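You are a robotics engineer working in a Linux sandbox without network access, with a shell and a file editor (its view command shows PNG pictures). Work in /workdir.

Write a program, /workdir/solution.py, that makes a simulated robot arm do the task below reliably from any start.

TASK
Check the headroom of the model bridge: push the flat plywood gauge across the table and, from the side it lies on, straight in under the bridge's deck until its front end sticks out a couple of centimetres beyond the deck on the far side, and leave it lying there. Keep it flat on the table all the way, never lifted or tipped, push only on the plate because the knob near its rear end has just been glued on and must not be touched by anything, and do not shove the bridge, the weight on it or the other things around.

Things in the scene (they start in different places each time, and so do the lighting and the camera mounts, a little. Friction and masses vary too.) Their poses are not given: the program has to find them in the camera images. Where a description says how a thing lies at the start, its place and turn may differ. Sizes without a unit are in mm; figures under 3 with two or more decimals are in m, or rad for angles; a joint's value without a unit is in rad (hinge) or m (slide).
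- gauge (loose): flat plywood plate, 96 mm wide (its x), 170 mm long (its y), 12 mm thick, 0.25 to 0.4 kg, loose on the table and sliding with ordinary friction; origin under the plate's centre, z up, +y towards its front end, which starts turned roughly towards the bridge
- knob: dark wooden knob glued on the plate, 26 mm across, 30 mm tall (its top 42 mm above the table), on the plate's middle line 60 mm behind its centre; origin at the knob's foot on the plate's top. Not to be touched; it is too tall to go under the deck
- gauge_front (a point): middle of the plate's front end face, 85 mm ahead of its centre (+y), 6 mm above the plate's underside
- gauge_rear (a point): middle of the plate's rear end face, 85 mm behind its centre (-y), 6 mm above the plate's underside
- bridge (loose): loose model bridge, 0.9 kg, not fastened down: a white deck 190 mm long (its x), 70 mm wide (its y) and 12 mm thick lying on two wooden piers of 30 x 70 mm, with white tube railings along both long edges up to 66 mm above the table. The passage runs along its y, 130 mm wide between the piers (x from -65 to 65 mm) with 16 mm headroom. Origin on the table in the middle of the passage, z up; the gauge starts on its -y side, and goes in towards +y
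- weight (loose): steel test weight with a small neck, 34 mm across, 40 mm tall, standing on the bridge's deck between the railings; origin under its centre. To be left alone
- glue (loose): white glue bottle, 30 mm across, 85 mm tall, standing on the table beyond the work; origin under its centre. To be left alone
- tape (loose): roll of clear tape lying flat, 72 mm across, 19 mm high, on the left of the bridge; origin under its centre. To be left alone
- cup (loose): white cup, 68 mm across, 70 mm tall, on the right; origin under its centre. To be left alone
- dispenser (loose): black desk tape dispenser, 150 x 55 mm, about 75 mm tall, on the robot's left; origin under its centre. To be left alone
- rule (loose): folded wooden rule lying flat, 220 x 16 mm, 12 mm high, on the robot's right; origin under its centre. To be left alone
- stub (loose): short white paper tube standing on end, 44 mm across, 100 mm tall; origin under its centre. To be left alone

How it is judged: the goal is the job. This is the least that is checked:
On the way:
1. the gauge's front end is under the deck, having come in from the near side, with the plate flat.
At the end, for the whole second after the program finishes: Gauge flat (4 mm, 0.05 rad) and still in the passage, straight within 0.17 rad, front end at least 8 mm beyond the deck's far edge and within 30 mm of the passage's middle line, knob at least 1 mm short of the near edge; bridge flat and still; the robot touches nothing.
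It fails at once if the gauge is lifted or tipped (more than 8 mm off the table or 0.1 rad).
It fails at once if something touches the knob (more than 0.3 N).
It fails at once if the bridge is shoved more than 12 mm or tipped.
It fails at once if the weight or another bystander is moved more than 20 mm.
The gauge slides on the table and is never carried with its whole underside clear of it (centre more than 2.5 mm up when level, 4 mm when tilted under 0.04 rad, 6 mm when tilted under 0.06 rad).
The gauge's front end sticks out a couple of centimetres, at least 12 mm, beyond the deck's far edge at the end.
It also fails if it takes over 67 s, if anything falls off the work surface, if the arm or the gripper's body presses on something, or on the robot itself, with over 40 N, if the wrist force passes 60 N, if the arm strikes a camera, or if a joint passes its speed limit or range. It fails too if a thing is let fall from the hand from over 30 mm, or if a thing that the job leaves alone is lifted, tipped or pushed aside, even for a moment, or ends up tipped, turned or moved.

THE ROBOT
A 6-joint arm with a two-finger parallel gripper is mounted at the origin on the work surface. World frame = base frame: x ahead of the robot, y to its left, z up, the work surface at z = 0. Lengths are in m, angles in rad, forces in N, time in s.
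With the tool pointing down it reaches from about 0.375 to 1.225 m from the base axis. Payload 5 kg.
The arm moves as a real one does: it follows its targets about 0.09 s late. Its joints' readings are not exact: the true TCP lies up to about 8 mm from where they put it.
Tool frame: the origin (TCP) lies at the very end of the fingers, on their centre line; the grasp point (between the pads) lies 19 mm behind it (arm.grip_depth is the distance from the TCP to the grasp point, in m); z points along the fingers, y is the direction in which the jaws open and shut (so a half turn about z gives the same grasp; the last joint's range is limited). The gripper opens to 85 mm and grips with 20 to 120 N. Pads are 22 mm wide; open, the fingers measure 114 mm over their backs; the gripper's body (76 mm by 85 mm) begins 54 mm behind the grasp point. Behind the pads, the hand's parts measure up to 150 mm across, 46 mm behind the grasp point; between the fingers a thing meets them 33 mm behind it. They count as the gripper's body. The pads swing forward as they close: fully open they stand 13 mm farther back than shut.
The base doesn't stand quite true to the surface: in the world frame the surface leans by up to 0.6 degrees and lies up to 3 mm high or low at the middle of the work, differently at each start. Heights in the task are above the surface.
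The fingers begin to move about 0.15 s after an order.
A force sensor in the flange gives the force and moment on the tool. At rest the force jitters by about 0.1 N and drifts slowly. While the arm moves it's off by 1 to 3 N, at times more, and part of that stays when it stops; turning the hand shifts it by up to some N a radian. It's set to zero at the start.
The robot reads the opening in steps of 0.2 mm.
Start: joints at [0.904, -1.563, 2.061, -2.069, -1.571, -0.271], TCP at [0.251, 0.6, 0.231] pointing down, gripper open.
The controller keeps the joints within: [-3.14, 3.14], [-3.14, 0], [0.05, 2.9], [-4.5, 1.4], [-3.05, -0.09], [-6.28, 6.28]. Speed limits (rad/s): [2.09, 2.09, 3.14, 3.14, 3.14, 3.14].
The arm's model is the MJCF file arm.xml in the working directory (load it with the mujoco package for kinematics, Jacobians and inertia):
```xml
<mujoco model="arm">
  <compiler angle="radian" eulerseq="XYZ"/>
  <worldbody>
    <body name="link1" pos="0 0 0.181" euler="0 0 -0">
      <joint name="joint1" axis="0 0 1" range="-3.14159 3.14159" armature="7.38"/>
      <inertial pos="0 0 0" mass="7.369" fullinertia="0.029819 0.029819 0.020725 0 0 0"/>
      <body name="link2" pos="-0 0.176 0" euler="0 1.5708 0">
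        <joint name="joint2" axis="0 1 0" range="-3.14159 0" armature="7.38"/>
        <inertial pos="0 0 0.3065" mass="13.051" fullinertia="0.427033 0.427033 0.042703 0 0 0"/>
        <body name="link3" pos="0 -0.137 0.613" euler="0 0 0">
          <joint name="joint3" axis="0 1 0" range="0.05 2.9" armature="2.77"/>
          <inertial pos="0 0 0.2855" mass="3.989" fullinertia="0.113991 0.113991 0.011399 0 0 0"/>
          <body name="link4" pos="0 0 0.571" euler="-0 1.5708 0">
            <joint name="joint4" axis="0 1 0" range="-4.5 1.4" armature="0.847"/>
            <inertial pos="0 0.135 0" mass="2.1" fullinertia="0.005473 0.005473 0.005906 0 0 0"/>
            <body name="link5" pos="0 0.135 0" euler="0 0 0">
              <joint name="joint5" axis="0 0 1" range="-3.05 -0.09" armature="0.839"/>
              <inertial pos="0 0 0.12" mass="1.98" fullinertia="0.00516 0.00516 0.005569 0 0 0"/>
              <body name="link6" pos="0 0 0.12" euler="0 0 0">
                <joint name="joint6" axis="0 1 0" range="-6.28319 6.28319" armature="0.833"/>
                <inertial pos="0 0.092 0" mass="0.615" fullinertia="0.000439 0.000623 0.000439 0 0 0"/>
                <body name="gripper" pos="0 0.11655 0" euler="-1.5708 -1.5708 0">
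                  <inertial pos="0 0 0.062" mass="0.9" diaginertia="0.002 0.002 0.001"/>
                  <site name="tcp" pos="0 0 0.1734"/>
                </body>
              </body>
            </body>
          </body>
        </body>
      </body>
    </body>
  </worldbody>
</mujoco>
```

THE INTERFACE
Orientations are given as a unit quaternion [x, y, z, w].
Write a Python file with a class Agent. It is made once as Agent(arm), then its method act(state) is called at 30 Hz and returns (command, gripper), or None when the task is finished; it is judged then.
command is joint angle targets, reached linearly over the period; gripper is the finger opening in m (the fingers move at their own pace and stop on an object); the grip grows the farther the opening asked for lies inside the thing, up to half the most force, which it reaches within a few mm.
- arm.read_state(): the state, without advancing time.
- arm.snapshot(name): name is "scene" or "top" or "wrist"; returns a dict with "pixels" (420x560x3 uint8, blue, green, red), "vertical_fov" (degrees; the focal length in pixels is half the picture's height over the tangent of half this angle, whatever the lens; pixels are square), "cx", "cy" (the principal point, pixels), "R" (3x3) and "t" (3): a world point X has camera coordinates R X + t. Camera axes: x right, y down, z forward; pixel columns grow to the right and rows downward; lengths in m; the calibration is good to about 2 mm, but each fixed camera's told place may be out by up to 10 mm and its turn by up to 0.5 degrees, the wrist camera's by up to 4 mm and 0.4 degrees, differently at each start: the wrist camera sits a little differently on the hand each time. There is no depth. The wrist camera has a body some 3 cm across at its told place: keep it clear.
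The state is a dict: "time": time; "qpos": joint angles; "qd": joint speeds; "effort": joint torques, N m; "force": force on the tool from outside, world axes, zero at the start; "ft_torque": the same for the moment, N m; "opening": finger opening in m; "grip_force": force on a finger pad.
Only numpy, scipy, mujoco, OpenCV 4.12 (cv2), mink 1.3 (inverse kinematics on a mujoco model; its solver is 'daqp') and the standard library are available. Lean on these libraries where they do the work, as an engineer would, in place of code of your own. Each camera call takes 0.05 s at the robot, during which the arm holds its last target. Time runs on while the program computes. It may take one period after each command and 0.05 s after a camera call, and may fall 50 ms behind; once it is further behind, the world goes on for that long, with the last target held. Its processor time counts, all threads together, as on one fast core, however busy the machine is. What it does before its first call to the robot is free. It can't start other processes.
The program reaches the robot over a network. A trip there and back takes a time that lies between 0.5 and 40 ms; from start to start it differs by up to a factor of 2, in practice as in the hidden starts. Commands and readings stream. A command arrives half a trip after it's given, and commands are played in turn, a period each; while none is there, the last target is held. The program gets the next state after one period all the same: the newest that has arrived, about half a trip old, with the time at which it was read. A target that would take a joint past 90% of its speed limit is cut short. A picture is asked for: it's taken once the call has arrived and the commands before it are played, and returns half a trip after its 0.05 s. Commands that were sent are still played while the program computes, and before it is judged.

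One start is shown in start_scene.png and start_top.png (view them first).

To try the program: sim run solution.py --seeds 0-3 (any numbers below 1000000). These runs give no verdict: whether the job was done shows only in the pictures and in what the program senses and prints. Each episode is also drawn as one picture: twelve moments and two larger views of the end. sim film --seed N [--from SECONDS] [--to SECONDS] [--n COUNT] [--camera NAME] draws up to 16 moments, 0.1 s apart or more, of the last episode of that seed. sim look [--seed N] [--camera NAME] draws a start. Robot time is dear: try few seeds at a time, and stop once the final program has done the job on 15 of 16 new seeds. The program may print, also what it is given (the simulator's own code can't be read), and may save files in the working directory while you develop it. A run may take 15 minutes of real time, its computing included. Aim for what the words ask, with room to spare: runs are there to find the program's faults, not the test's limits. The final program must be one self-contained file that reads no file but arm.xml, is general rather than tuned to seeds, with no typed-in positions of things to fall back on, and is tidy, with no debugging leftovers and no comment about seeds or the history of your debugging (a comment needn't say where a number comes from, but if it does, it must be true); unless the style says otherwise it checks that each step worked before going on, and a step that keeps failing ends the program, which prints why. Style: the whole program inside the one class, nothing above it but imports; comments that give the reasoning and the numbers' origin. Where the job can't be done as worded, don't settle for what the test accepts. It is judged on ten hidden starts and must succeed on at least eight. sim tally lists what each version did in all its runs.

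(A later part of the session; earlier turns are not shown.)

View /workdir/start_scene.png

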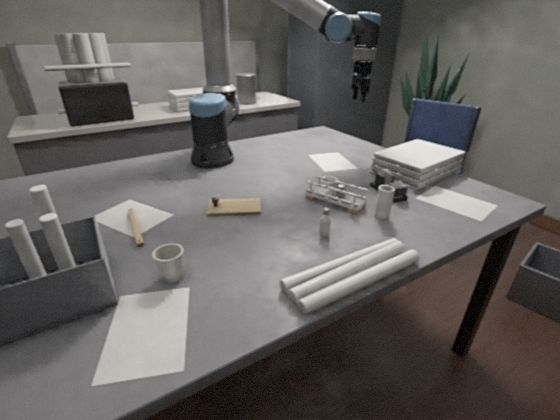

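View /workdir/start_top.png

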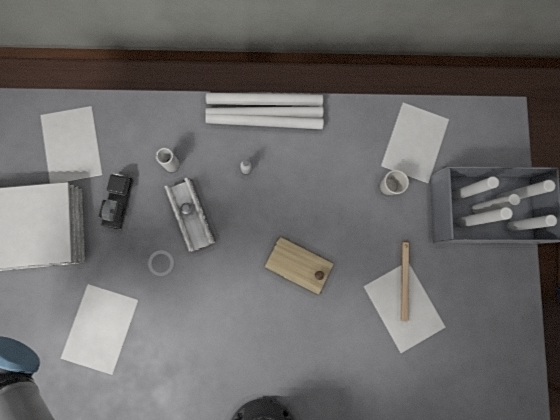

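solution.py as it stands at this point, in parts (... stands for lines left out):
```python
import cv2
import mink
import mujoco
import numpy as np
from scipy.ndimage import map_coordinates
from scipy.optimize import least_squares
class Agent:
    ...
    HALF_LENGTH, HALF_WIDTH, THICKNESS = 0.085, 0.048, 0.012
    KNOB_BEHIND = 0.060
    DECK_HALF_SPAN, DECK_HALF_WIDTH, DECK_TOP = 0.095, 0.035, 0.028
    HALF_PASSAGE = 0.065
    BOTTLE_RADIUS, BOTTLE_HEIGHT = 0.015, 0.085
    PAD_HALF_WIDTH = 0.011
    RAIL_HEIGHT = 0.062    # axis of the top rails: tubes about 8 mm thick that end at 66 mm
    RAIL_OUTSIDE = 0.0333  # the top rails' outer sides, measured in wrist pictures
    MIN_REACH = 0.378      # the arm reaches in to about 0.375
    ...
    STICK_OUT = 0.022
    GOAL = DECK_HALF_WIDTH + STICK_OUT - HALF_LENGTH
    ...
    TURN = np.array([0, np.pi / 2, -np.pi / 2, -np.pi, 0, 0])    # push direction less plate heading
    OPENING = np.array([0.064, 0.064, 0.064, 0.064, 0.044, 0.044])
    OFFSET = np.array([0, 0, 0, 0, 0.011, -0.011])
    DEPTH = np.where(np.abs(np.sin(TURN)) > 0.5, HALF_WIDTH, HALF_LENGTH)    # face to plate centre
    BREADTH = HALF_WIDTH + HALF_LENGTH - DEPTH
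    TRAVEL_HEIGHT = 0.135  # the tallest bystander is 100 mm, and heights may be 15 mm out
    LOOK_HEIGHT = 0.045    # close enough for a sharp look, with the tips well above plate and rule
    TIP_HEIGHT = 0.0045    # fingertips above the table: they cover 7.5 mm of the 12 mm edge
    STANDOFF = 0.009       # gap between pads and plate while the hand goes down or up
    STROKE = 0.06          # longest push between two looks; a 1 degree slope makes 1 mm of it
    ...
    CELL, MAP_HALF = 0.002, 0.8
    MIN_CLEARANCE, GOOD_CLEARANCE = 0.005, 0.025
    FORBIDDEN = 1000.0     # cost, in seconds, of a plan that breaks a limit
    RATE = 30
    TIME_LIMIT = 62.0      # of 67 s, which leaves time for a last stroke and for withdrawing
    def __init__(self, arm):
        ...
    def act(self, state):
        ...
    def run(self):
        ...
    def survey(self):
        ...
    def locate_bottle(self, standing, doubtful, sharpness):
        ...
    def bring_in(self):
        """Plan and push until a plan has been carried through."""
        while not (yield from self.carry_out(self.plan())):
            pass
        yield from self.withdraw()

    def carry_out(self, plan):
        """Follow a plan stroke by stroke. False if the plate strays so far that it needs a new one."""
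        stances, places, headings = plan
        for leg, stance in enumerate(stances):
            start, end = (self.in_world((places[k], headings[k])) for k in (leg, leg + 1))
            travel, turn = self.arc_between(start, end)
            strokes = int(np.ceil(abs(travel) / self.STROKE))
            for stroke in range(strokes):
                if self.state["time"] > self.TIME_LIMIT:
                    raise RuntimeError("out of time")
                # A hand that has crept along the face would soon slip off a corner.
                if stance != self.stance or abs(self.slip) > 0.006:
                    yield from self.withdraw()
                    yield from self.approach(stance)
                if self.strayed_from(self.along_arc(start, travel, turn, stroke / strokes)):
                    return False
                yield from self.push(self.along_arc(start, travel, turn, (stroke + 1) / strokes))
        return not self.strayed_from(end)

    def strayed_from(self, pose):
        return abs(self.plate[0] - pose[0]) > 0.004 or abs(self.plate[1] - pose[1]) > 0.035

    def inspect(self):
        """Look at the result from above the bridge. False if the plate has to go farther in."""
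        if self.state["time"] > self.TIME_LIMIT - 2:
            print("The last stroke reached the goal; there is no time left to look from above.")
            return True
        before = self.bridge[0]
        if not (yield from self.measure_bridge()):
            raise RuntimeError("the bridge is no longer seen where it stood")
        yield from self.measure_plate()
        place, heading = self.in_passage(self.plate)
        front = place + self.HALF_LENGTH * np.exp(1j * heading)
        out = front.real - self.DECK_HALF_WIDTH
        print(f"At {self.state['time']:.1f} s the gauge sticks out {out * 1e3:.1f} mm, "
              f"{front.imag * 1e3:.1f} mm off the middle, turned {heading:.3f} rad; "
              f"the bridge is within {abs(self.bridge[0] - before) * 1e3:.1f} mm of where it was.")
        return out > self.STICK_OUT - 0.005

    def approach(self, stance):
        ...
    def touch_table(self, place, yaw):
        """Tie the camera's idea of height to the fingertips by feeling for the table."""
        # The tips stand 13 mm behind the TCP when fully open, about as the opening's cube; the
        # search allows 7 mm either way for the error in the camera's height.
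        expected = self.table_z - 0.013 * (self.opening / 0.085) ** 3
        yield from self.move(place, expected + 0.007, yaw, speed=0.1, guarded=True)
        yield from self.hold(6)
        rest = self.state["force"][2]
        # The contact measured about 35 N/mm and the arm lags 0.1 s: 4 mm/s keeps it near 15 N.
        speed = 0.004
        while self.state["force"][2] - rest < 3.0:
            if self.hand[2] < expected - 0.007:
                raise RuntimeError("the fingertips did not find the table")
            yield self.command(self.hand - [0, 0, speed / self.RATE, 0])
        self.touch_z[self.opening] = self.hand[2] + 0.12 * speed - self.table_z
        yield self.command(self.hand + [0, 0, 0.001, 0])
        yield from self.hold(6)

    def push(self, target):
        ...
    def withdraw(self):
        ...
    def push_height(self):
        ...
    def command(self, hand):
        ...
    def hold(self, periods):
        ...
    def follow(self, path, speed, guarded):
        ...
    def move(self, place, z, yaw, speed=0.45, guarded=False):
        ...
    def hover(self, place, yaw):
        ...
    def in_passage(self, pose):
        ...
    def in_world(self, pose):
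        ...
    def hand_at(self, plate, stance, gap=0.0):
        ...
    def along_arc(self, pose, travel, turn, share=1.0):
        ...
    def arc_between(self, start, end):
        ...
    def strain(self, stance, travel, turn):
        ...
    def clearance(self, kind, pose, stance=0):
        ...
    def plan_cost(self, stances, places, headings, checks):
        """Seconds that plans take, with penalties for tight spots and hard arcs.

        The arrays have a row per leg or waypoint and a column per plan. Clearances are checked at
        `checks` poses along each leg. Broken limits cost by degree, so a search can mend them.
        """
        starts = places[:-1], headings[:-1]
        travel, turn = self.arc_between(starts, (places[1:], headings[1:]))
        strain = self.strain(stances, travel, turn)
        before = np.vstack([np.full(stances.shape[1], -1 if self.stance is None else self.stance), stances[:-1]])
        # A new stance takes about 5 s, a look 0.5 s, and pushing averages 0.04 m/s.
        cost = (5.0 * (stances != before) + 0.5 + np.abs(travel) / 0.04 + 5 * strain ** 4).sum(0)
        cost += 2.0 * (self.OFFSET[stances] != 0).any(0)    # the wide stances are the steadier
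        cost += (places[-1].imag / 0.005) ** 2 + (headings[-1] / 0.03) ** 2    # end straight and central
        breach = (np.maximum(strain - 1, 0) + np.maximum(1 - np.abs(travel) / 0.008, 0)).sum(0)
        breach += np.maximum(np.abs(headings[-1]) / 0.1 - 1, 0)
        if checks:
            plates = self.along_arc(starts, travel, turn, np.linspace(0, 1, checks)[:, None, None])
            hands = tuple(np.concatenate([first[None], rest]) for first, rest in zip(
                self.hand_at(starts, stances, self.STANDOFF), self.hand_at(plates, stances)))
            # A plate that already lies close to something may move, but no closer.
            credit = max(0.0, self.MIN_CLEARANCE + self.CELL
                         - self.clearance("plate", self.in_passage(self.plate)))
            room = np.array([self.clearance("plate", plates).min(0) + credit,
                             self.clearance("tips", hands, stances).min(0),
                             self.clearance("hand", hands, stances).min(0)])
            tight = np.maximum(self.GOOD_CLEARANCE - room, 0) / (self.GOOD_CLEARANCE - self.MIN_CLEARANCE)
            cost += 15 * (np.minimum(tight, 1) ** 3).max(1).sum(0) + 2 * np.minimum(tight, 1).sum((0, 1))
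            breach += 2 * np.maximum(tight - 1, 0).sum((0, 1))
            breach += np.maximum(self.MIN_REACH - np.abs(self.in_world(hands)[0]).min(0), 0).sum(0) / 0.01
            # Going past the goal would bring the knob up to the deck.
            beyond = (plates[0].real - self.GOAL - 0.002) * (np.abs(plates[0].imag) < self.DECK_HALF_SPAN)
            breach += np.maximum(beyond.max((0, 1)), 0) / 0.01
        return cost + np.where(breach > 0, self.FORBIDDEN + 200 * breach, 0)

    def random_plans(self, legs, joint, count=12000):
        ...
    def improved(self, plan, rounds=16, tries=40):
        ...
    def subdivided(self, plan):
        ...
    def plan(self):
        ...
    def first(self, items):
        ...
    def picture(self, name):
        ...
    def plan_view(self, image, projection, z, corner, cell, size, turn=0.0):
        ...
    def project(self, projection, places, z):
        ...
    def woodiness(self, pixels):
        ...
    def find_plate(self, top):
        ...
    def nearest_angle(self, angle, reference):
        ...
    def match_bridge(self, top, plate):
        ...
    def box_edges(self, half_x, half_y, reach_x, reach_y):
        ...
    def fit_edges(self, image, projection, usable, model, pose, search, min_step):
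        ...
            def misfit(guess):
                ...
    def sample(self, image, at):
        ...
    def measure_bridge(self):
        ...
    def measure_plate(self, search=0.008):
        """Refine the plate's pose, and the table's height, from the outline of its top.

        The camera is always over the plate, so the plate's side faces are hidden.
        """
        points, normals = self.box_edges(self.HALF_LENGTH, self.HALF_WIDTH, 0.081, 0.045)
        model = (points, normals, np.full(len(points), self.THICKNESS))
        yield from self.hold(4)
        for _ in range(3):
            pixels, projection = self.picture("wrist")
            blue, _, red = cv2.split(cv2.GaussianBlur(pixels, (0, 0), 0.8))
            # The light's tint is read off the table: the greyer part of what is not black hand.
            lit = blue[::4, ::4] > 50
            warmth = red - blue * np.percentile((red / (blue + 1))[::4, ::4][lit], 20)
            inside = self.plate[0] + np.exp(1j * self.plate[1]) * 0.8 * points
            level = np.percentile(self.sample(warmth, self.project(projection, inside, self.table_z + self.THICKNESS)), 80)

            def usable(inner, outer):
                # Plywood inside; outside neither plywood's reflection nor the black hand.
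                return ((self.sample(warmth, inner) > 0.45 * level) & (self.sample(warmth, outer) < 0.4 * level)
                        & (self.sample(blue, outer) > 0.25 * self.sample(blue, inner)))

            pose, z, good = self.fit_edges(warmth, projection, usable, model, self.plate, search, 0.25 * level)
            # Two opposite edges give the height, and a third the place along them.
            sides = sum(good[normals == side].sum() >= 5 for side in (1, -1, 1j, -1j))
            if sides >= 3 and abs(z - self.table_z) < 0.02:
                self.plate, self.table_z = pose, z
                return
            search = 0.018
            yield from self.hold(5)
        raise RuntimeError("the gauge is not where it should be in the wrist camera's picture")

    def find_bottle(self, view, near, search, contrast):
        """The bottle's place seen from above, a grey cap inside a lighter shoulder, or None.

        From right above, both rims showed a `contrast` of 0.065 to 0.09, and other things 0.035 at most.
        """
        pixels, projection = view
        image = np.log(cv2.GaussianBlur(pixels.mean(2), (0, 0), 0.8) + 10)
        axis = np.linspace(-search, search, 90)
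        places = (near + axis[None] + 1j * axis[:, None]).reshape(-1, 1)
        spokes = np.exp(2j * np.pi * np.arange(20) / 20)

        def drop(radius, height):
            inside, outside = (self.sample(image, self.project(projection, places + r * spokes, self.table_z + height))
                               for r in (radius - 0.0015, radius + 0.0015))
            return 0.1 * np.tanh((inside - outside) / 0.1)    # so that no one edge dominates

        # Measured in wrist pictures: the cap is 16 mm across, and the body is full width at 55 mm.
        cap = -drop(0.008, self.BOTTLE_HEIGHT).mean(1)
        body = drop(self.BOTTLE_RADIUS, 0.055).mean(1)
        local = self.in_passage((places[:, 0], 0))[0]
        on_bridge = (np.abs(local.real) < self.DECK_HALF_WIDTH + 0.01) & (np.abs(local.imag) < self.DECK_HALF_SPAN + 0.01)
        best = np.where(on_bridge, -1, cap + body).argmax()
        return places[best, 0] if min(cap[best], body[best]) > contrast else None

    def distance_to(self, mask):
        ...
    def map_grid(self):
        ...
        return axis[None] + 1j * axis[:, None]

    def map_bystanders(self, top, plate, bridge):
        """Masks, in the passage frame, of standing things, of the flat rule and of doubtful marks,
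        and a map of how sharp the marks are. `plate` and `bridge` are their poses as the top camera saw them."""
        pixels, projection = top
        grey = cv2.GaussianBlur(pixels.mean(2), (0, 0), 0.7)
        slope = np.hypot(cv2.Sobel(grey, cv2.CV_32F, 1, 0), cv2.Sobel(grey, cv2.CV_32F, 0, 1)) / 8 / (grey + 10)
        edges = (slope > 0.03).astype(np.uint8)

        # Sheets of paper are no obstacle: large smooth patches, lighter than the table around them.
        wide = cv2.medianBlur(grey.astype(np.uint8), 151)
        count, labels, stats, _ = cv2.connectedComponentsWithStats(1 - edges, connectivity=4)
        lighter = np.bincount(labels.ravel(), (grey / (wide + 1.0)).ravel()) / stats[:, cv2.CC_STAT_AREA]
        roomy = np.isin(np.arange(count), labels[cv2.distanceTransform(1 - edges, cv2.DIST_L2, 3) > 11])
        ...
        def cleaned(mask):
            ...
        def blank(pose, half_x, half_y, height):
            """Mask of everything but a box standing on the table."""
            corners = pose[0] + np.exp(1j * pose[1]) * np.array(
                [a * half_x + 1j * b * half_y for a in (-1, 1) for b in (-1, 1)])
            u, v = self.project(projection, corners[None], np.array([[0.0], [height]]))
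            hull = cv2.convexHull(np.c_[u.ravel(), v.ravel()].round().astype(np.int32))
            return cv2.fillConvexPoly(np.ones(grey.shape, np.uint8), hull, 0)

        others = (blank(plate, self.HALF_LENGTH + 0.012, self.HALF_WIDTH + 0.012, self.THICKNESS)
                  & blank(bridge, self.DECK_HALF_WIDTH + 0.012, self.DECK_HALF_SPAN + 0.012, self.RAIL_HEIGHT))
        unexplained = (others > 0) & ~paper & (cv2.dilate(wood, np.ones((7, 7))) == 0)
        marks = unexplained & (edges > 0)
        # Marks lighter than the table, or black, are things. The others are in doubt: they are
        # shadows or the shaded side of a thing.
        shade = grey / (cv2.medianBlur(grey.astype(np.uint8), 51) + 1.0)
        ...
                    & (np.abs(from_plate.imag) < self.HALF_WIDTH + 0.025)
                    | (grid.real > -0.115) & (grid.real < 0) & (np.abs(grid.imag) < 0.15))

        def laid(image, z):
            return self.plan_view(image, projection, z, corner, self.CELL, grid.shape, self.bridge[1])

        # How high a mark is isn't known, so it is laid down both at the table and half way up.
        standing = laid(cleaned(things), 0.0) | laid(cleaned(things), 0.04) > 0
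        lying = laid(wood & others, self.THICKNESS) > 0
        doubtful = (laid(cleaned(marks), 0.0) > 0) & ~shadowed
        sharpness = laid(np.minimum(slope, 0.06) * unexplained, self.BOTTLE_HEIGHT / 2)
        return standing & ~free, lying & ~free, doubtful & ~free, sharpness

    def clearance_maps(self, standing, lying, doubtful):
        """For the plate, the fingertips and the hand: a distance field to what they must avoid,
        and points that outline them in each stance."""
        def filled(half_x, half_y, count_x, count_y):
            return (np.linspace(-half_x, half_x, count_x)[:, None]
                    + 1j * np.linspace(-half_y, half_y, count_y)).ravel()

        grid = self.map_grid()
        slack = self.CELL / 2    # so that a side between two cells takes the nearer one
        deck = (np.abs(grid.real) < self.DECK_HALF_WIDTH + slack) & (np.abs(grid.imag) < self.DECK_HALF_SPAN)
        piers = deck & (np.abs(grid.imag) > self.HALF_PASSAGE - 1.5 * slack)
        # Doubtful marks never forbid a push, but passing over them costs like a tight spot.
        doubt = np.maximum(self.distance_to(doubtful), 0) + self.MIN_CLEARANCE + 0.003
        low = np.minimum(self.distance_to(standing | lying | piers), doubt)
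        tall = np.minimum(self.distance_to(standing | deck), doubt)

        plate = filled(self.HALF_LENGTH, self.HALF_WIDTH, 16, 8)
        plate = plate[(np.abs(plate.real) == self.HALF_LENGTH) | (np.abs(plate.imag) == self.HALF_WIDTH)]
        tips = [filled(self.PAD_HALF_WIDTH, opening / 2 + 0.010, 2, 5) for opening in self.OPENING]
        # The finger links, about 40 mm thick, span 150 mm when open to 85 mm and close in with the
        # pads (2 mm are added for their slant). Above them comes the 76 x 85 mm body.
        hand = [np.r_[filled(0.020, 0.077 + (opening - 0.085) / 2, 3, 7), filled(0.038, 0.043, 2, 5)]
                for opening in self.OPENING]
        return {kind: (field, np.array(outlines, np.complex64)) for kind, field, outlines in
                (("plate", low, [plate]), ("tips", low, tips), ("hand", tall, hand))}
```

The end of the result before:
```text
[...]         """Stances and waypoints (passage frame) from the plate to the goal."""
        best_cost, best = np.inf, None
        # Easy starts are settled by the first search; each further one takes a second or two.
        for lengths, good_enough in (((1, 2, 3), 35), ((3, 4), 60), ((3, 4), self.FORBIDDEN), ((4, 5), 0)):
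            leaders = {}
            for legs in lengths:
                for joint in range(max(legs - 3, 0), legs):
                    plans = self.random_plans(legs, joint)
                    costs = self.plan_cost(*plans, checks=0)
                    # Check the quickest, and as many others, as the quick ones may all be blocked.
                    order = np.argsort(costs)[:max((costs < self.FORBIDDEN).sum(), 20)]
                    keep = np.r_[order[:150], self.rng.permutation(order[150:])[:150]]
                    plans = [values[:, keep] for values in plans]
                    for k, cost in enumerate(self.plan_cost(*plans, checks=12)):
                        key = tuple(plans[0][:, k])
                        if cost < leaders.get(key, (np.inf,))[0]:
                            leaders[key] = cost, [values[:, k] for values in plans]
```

```bash
cd /workdir; python - <<'E'
s=open('solution.py').read()
def rep(a,b):
    global s
    assert s.count(a)==1,a
    s=s.replace(a,b)
rep('''        """Plan and push until a plan has been carried through."""
        while not (yield from self.carry_out(self.plan())):
            pass
''','''        """Plan and push until the plate is measured to be at the goal."""
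        while True:
            place = self.in_passage(self.plate)[0]
            if place.real > self.GOAL - 0.0045 and abs(place.imag) < self.HALF_PASSAGE:
                break
            yield from self.carry_out(self.plan())
''')
rep('''stroke by stroke. False if the plate strays so far that it needs a new one."""''','''stroke by stroke, breaking off if the plate strays so far that it needs a new one."""''')
rep('''                if self.strayed_from(self.along_arc(start, travel, turn, stroke / strokes)):
                    return False
''','''                place, heading = self.along_arc(start, travel, turn, stroke / strokes)
                if abs(self.plate[0] - place) > 0.004 or abs(self.plate[1] - heading) > 0.035:
                    return
''')
rep('''        return not self.strayed_from(end)

    def strayed_from(self, pose):
        return abs(self.plate[0] - pose[0]) > 0.004 or abs(self.plate[1] - pose[1]) > 0.035
''','')
rep("np.abs(travel) / 0.008","np.abs(travel) / 0.004")
rep('''        return out > self.STICK_OUT - 0.005
''','''        if abs(heading) > 0.15:
            raise RuntimeError("the gauge lies askew in the passage")
        return out > self.STICK_OUT - 0.005
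''')
rep("4 mm/s keeps it near 15 N.","4 mm/s keeps it under 15 N.")
rep("        self.touch_z[self.opening] = self.hand[2]","        # The force was felt about 0.12 s after the command that made contact.\n        self.touch_z[self.opening] = self.hand[2]")
rep("# Measured in wrist pictures: the cap is 16 mm across, and the body is full width at 55 mm.","# Estimated from wrist pictures: the cap is 16 mm across, and the shoulder is 55 mm up.")
rep('''            inside = self.plate[0] + np.exp(1j * self.plate[1]) * 0.8 * points
            level = np.percentile(self.sample(warmth, self.project(projection, inside, self.table_z + self.THICKNESS)), 80)
''','''            # The plywood's own warmth is read where the plate should be, though part may be hidden.
            inside = self.project(projection, self.plate[0] + np.exp(1j * self.plate[1]) * 0.8 * points,
                                  self.table_z + self.THICKNESS)
            level = np.percentile(self.sample(warmth, inside), 80)
''')
rep('''            inside, outside = (self.sample(image, self.project(projection, places + r * spokes, self.table_z + height))
''','''            z = self.table_z + height
            inside, outside = (self.sample(image, self.project(projection, places + r * spokes, z))
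''')
rep('''        on_bridge = (np.abs(local.real) < self.DECK_HALF_WIDTH + 0.01) & (np.abs(local.imag) < self.DECK_HALF_SPAN + 0.01)
''','''        on_bridge = ((np.abs(local.real) < self.DECK_HALF_WIDTH + 0.01)
                     & (np.abs(local.imag) < self.DECK_HALF_SPAN + 0.01))
''')
rep("standing = laid(cleaned(things), 0.0) | laid(cleaned(things), 0.04) > 0","standing = (laid(cleaned(things), 0.0) | laid(cleaned(things), 0.04)) > 0")
rep("        slack = self.CELL / 2    # so that a side between two cells takes the nearer one\n","        slack = self.CELL / 2    # the bridge's sides fall between two cells: take both\n")
rep("        edges = (slope > 0.03)","        edges = (slope > 0.03)")
rep("        slope = np.hypot(","        # Relative change per pixel: the bare table's grain stays under 3 %.\n        slope = np.hypot(")
rep("        others = (blank(plate","        # Plate and bridge are known better from the wrist, so they are left out, with their blur.\n        others = (blank(plate")
open('solution.py','w').write(s)
E
grep -n "dbg\|seed" solution.py; sed -n 478,580p solution.py; sim run solution.py --seeds 1000-1007
```

```text
                    keep = np.r_[order[:150], self.rng.permutation(order[150:])[:150]]
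                    plans = [values[:, keep] for values in plans]
                    for k, cost in enumerate(self.plan_cost(*plans, checks=12)):
                        key = tuple(plans[0][:, k])
                        if cost < leaders.get(key, (np.inf,))[0]:
                            leaders[key] = cost, [values[:, k] for values in plans]
            found = [self.improved(plan, rounds=6) for _, plan in sorted(leaders.values(), key=self.first)[:8]]
            found = [self.improved(plan) for _, plan in sorted(found, key=self.first)[:3]]
            # A tight way in gains from more waypoints and a longer search.
            if min(found, key=self.first)[0] > 30:
                found += [self.improved(self.subdivided(plan), rounds=50) for _, plan in found]
            best_cost, best = min(found + [(best_cost, best)], key=self.first)
            if best_cost < good_enough:
                break
        if best_cost >= self.FORBIDDEN:
            raise RuntimeError("found no way to push the gauge in without touching other things")
        return best

    def first(self, items):
        return items[0]

    # ------------------------------------------------------------------ pictures

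    def picture(self, name):
        """A camera's pixels with its 3x4 projection matrix."""
        shot = self.arm.snapshot(name)
        rotation, translation = np.array(shot["R"]), np.array(shot["t"])
        if name == "wrist":
            shift = self.camera_shift * np.exp(1j * self.hand[3])
            translation = translation - rotation @ [shift.real, shift.imag, 0]
        focal = shot["pixels"].shape[0] / 2 / np.tan(np.radians(shot["vertical_fov"]) / 2)
        lens = np.array([[focal, 0, shot["cx"]], [0, focal, shot["cy"]], [0, 0, 1]])
        return shot["pixels"].astype(np.float32), lens @ np.c_[rotation, translation]

    def plan_view(self, image, projection, z, corner, cell, size, turn=0.0):
        """The image laid onto the plane at height z: pixel (row, column) shows the place
        corner + cell * (column + i row), the axes being turned by `turn`."""
        c, s = cell * np.cos(turn), cell * np.sin(turn)
        plane = np.array([[c, -s, corner.real], [s, c, corner.imag], [0, 0, z], [0, 0, 1]])
        return cv2.warpPerspective(image, projection @ plane, size,
                                   flags=cv2.INTER_LINEAR | cv2.WARP_INVERSE_MAP,
                                   borderMode=cv2.BORDER_REPLICATE)

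    def project(self, projection, places, z):
        u, v, w = np.tensordot(projection, np.broadcast_arrays(places.real, places.imag, z, 1.0), 1)
        return u / w, v / w

    def woodiness(self, pixels):
        """Red over blue, relative to the grey table that fills most of any picture: about 0.2
        for plywood, in light or shade, and under 0.06 for the white things."""
        blue, _, red = cv2.split(cv2.GaussianBlur(pixels, (0, 0), 0.8))
        warmth = (red - blue) / (red + blue + 20)
        return warmth - np.median(warmth[::4, ::4])

    def find_plate(self, top):
        """The plate's rough pose: the patch of wood of its size, with the dark knob at the rear."""
        pixels, projection = top
        corner, cell, size = 0.25 - 0.7j, 0.002, (400, 700)    # the table within easy reach
        wood, grey = (self.plan_view(image, projection, self.THICKNESS, corner, cell, size)
                      for image in (self.woodiness(pixels), pixels.mean(2)))
        # Opening by 30 mm removes the 16 mm rule.
        mask = cv2.morphologyEx((wood > 0.09).astype(np.uint8), cv2.MORPH_OPEN,
                                cv2.getStructuringElement(cv2.MORPH_ELLIPSE, (15, 15)))
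        found = []
        for contour in cv2.findContours(mask, cv2.RETR_EXTERNAL, cv2.CHAIN_APPROX_SIMPLE)[0]:
            centre, sides, angle = cv2.minAreaRect(contour)
            misfit = (abs(max(sides) * cell - 2 * self.HALF_LENGTH)
                      + abs(min(sides) * cell - 2 * self.HALF_WIDTH))
            if misfit < 0.04:
                found.append((misfit, complex(*centre), np.radians(angle + 90 * (sides[1] > sides[0]))))
        if not found:
            raise RuntimeError("the top camera does not show the gauge")
        _, centre, heading = min(found, key=self.first)
        spots = centre + np.array([-1, 1]) * self.KNOB_BEHIND / cell * np.exp(1j * heading)
        rear, front = map_coordinates(cv2.blur(grey, (9, 9)), [spots.imag, spots.real], order=1)
        if rear > front:
            heading += np.pi
        return corner + cell * centre, self.nearest_angle(heading, self.hand[3])

    def nearest_angle(self, angle, reference):
        return reference + np.angle(np.exp(1j * (angle - reference)))

    def match_bridge(self, top, plate):
        """The three best poses for a light deck between two lighter rails."""
        pixels, projection = top
        corner, cell, size, half = 0.2 - 0.55j, 0.003, (290, 400), 40    # the table within easy reach
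        # The log evens out the lighting, and the floor under it keeps black things from dominating.
        grey = pixels.mean(2)
        image = cv2.GaussianBlur(np.log(np.maximum(grey, 0.75 * np.median(grey))), (0, 0), 0.5)
        image = self.plan_view(image, projection, self.RAIL_HEIGHT, corner, cell, size)
        image -= cv2.GaussianBlur(image, (0, 0), 4)
        axis = np.arange(-half, half + 1) * cell
        rows, columns = np.mgrid[half:size[1] - half, half:size[0] - half]
        places = corner + cell * (columns + 1j * rows)
        # The gauge starts turned roughly towards the bridge, so nothing behind it is searched.
        seen_from_plate = (places - plate[0]) * np.exp(-1j * plate[1])
        ahead = (np.abs(np.angle(seen_from_plate)) < 1.7) & (np.abs(seen_from_plate) > 0.11)
        headings, scores = plate[1] + np.arange(-1.2, 1.2, 0.06), []
        for heading in headings:
            local = (axis[None] + 1j * axis[:, None]) * np.exp(-1j * heading)
            across, along = np.abs(local.real), np.abs(local.imag)
            deck = (across < self.DECK_HALF_WIDTH) & (along < self.DECK_HALF_SPAN)
            template = cv2.GaussianBlur((deck * np.where(across > 0.027, 1.0, 0.6)).astype(np.float32),
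seed 1000: ran (34.7 s, 0.53 s of it while the program computed)
  peaks (forces smoothed over 0.04 s; joint_speed as a share of its limit): {'wrist_N': 6.0, 'joint_speed': 0.64}
  printed:
    At 33.3 s the gauge sticks out 23.6 mm, -0.0 mm off the middle, turned -0.000 rad; the bridge is within 0.0 mm of where it was.
seed 1001: ran (25.5 s, 0.72 s of it while the program computed)
  peaks (forces smoothed over 0.04 s; joint_speed as a share of its limit): {'wrist_N': 12.86, 'joint_speed': 0.79}
  printed:
    At 24.1 s the gauge sticks out 22.3 mm, -0.3 mm off the middle, turned 0.004 rad; the bridge is within 0.1 mm of where it was.
seed 1002: ran (26.22 s, 0.68 s of it while the program computed)
  peaks (forces smoothed over 0.04 s; joint_speed as a share of its limit): {'wrist_N': 8.55, 'joint_speed': 0.7}
  printed:
    At 24.9 s the gauge sticks out 21.7 mm, -0.7 mm off the middle, turned -0.003 rad; the bridge is within 0.2 mm of where it was.
seed 1003: ran (28.02 s, 0.61 s of it while the program computed)
  peaks (forces smoothed over 0.04 s; joint_speed as a share of its limit): {'wrist_N': 8.64, 'joint_speed': 0.6}
  printed:
    At 26.7 s the gauge sticks out 22.9 mm, 0.3 mm off the middle, turned 0.004 rad; the bridge is within 0.3 mm of where it was.
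seed 1004: ran (27.5 s, 0.51 s of it while the program computed)
  peaks (forces smoothed over 0.04 s; joint_speed as a share of its limit): {'wrist_N': 6.34, 'joint_speed': 0.58}
  printed:
    At 26.1 s the gauge sticks out 22.0 mm, -0.7 mm off the middle, turned 0.001 rad; the bridge is within 0.2 mm of where it was.
seed 1005: ran (40.55 s, 0.53 s of it while the program computed)
  peaks (forces smoothed over 0.04 s; joint_speed as a share of its limit): {'wrist_N': 5.58, 'joint_speed': 0.6}
  printed:
    At 39.2 s the gauge sticks out 23.3 mm, -0.5 mm off the middle, turned -0.003 rad; the bridge is within 0.3 mm of where it was.
seed 1006: ran (26.99 s, 0.73 s of it while the program computed)
  peaks (forces smoothed over 0.04 s; joint_speed as a share of its limit): {'wrist_N': 8.43, 'joint_speed': 0.68}
  printed:
    At 25.6 s the gauge sticks out 23.0 mm, -0.7 mm off the middle, turned -0.004 rad; the bridge is within 0.1 mm of where it was.
seed 1007: ran (43.66 s, 0.8 s of it while the program computed)
  peaks (forces smoothed over 0.04 s; joint_speed as a share of its limit): {'wrist_N': 7.43, 'joint_speed': 0.58}
  printed:
    At 42.3 s the gauge sticks out 22.8 mm, -0.1 mm off the middle, turned 0.000 rad; the bridge is within 0.2 mm of where it was.
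seed 1000 drawn, picture: /workdir/pics/film_30_1000.png
seed 1001 drawn, picture: /workdir/pics/film_30_1001.png
seed 1002 drawn, picture: /workdir/pics/film_30_1002.png
seed 1003 drawn, picture: /workdir/pics/film_30_1003.png
seed 1004 drawn, picture: /workdir/pics/film_30_1004.png
seed 1005 drawn, picture: /workdir/pics/film_30_1005.png
seed 1006 drawn, picture: /workdir/pics/film_30_1006.png
seed 1007 drawn, picture: /workdir/pics/film_30_1007.png
8 run
```

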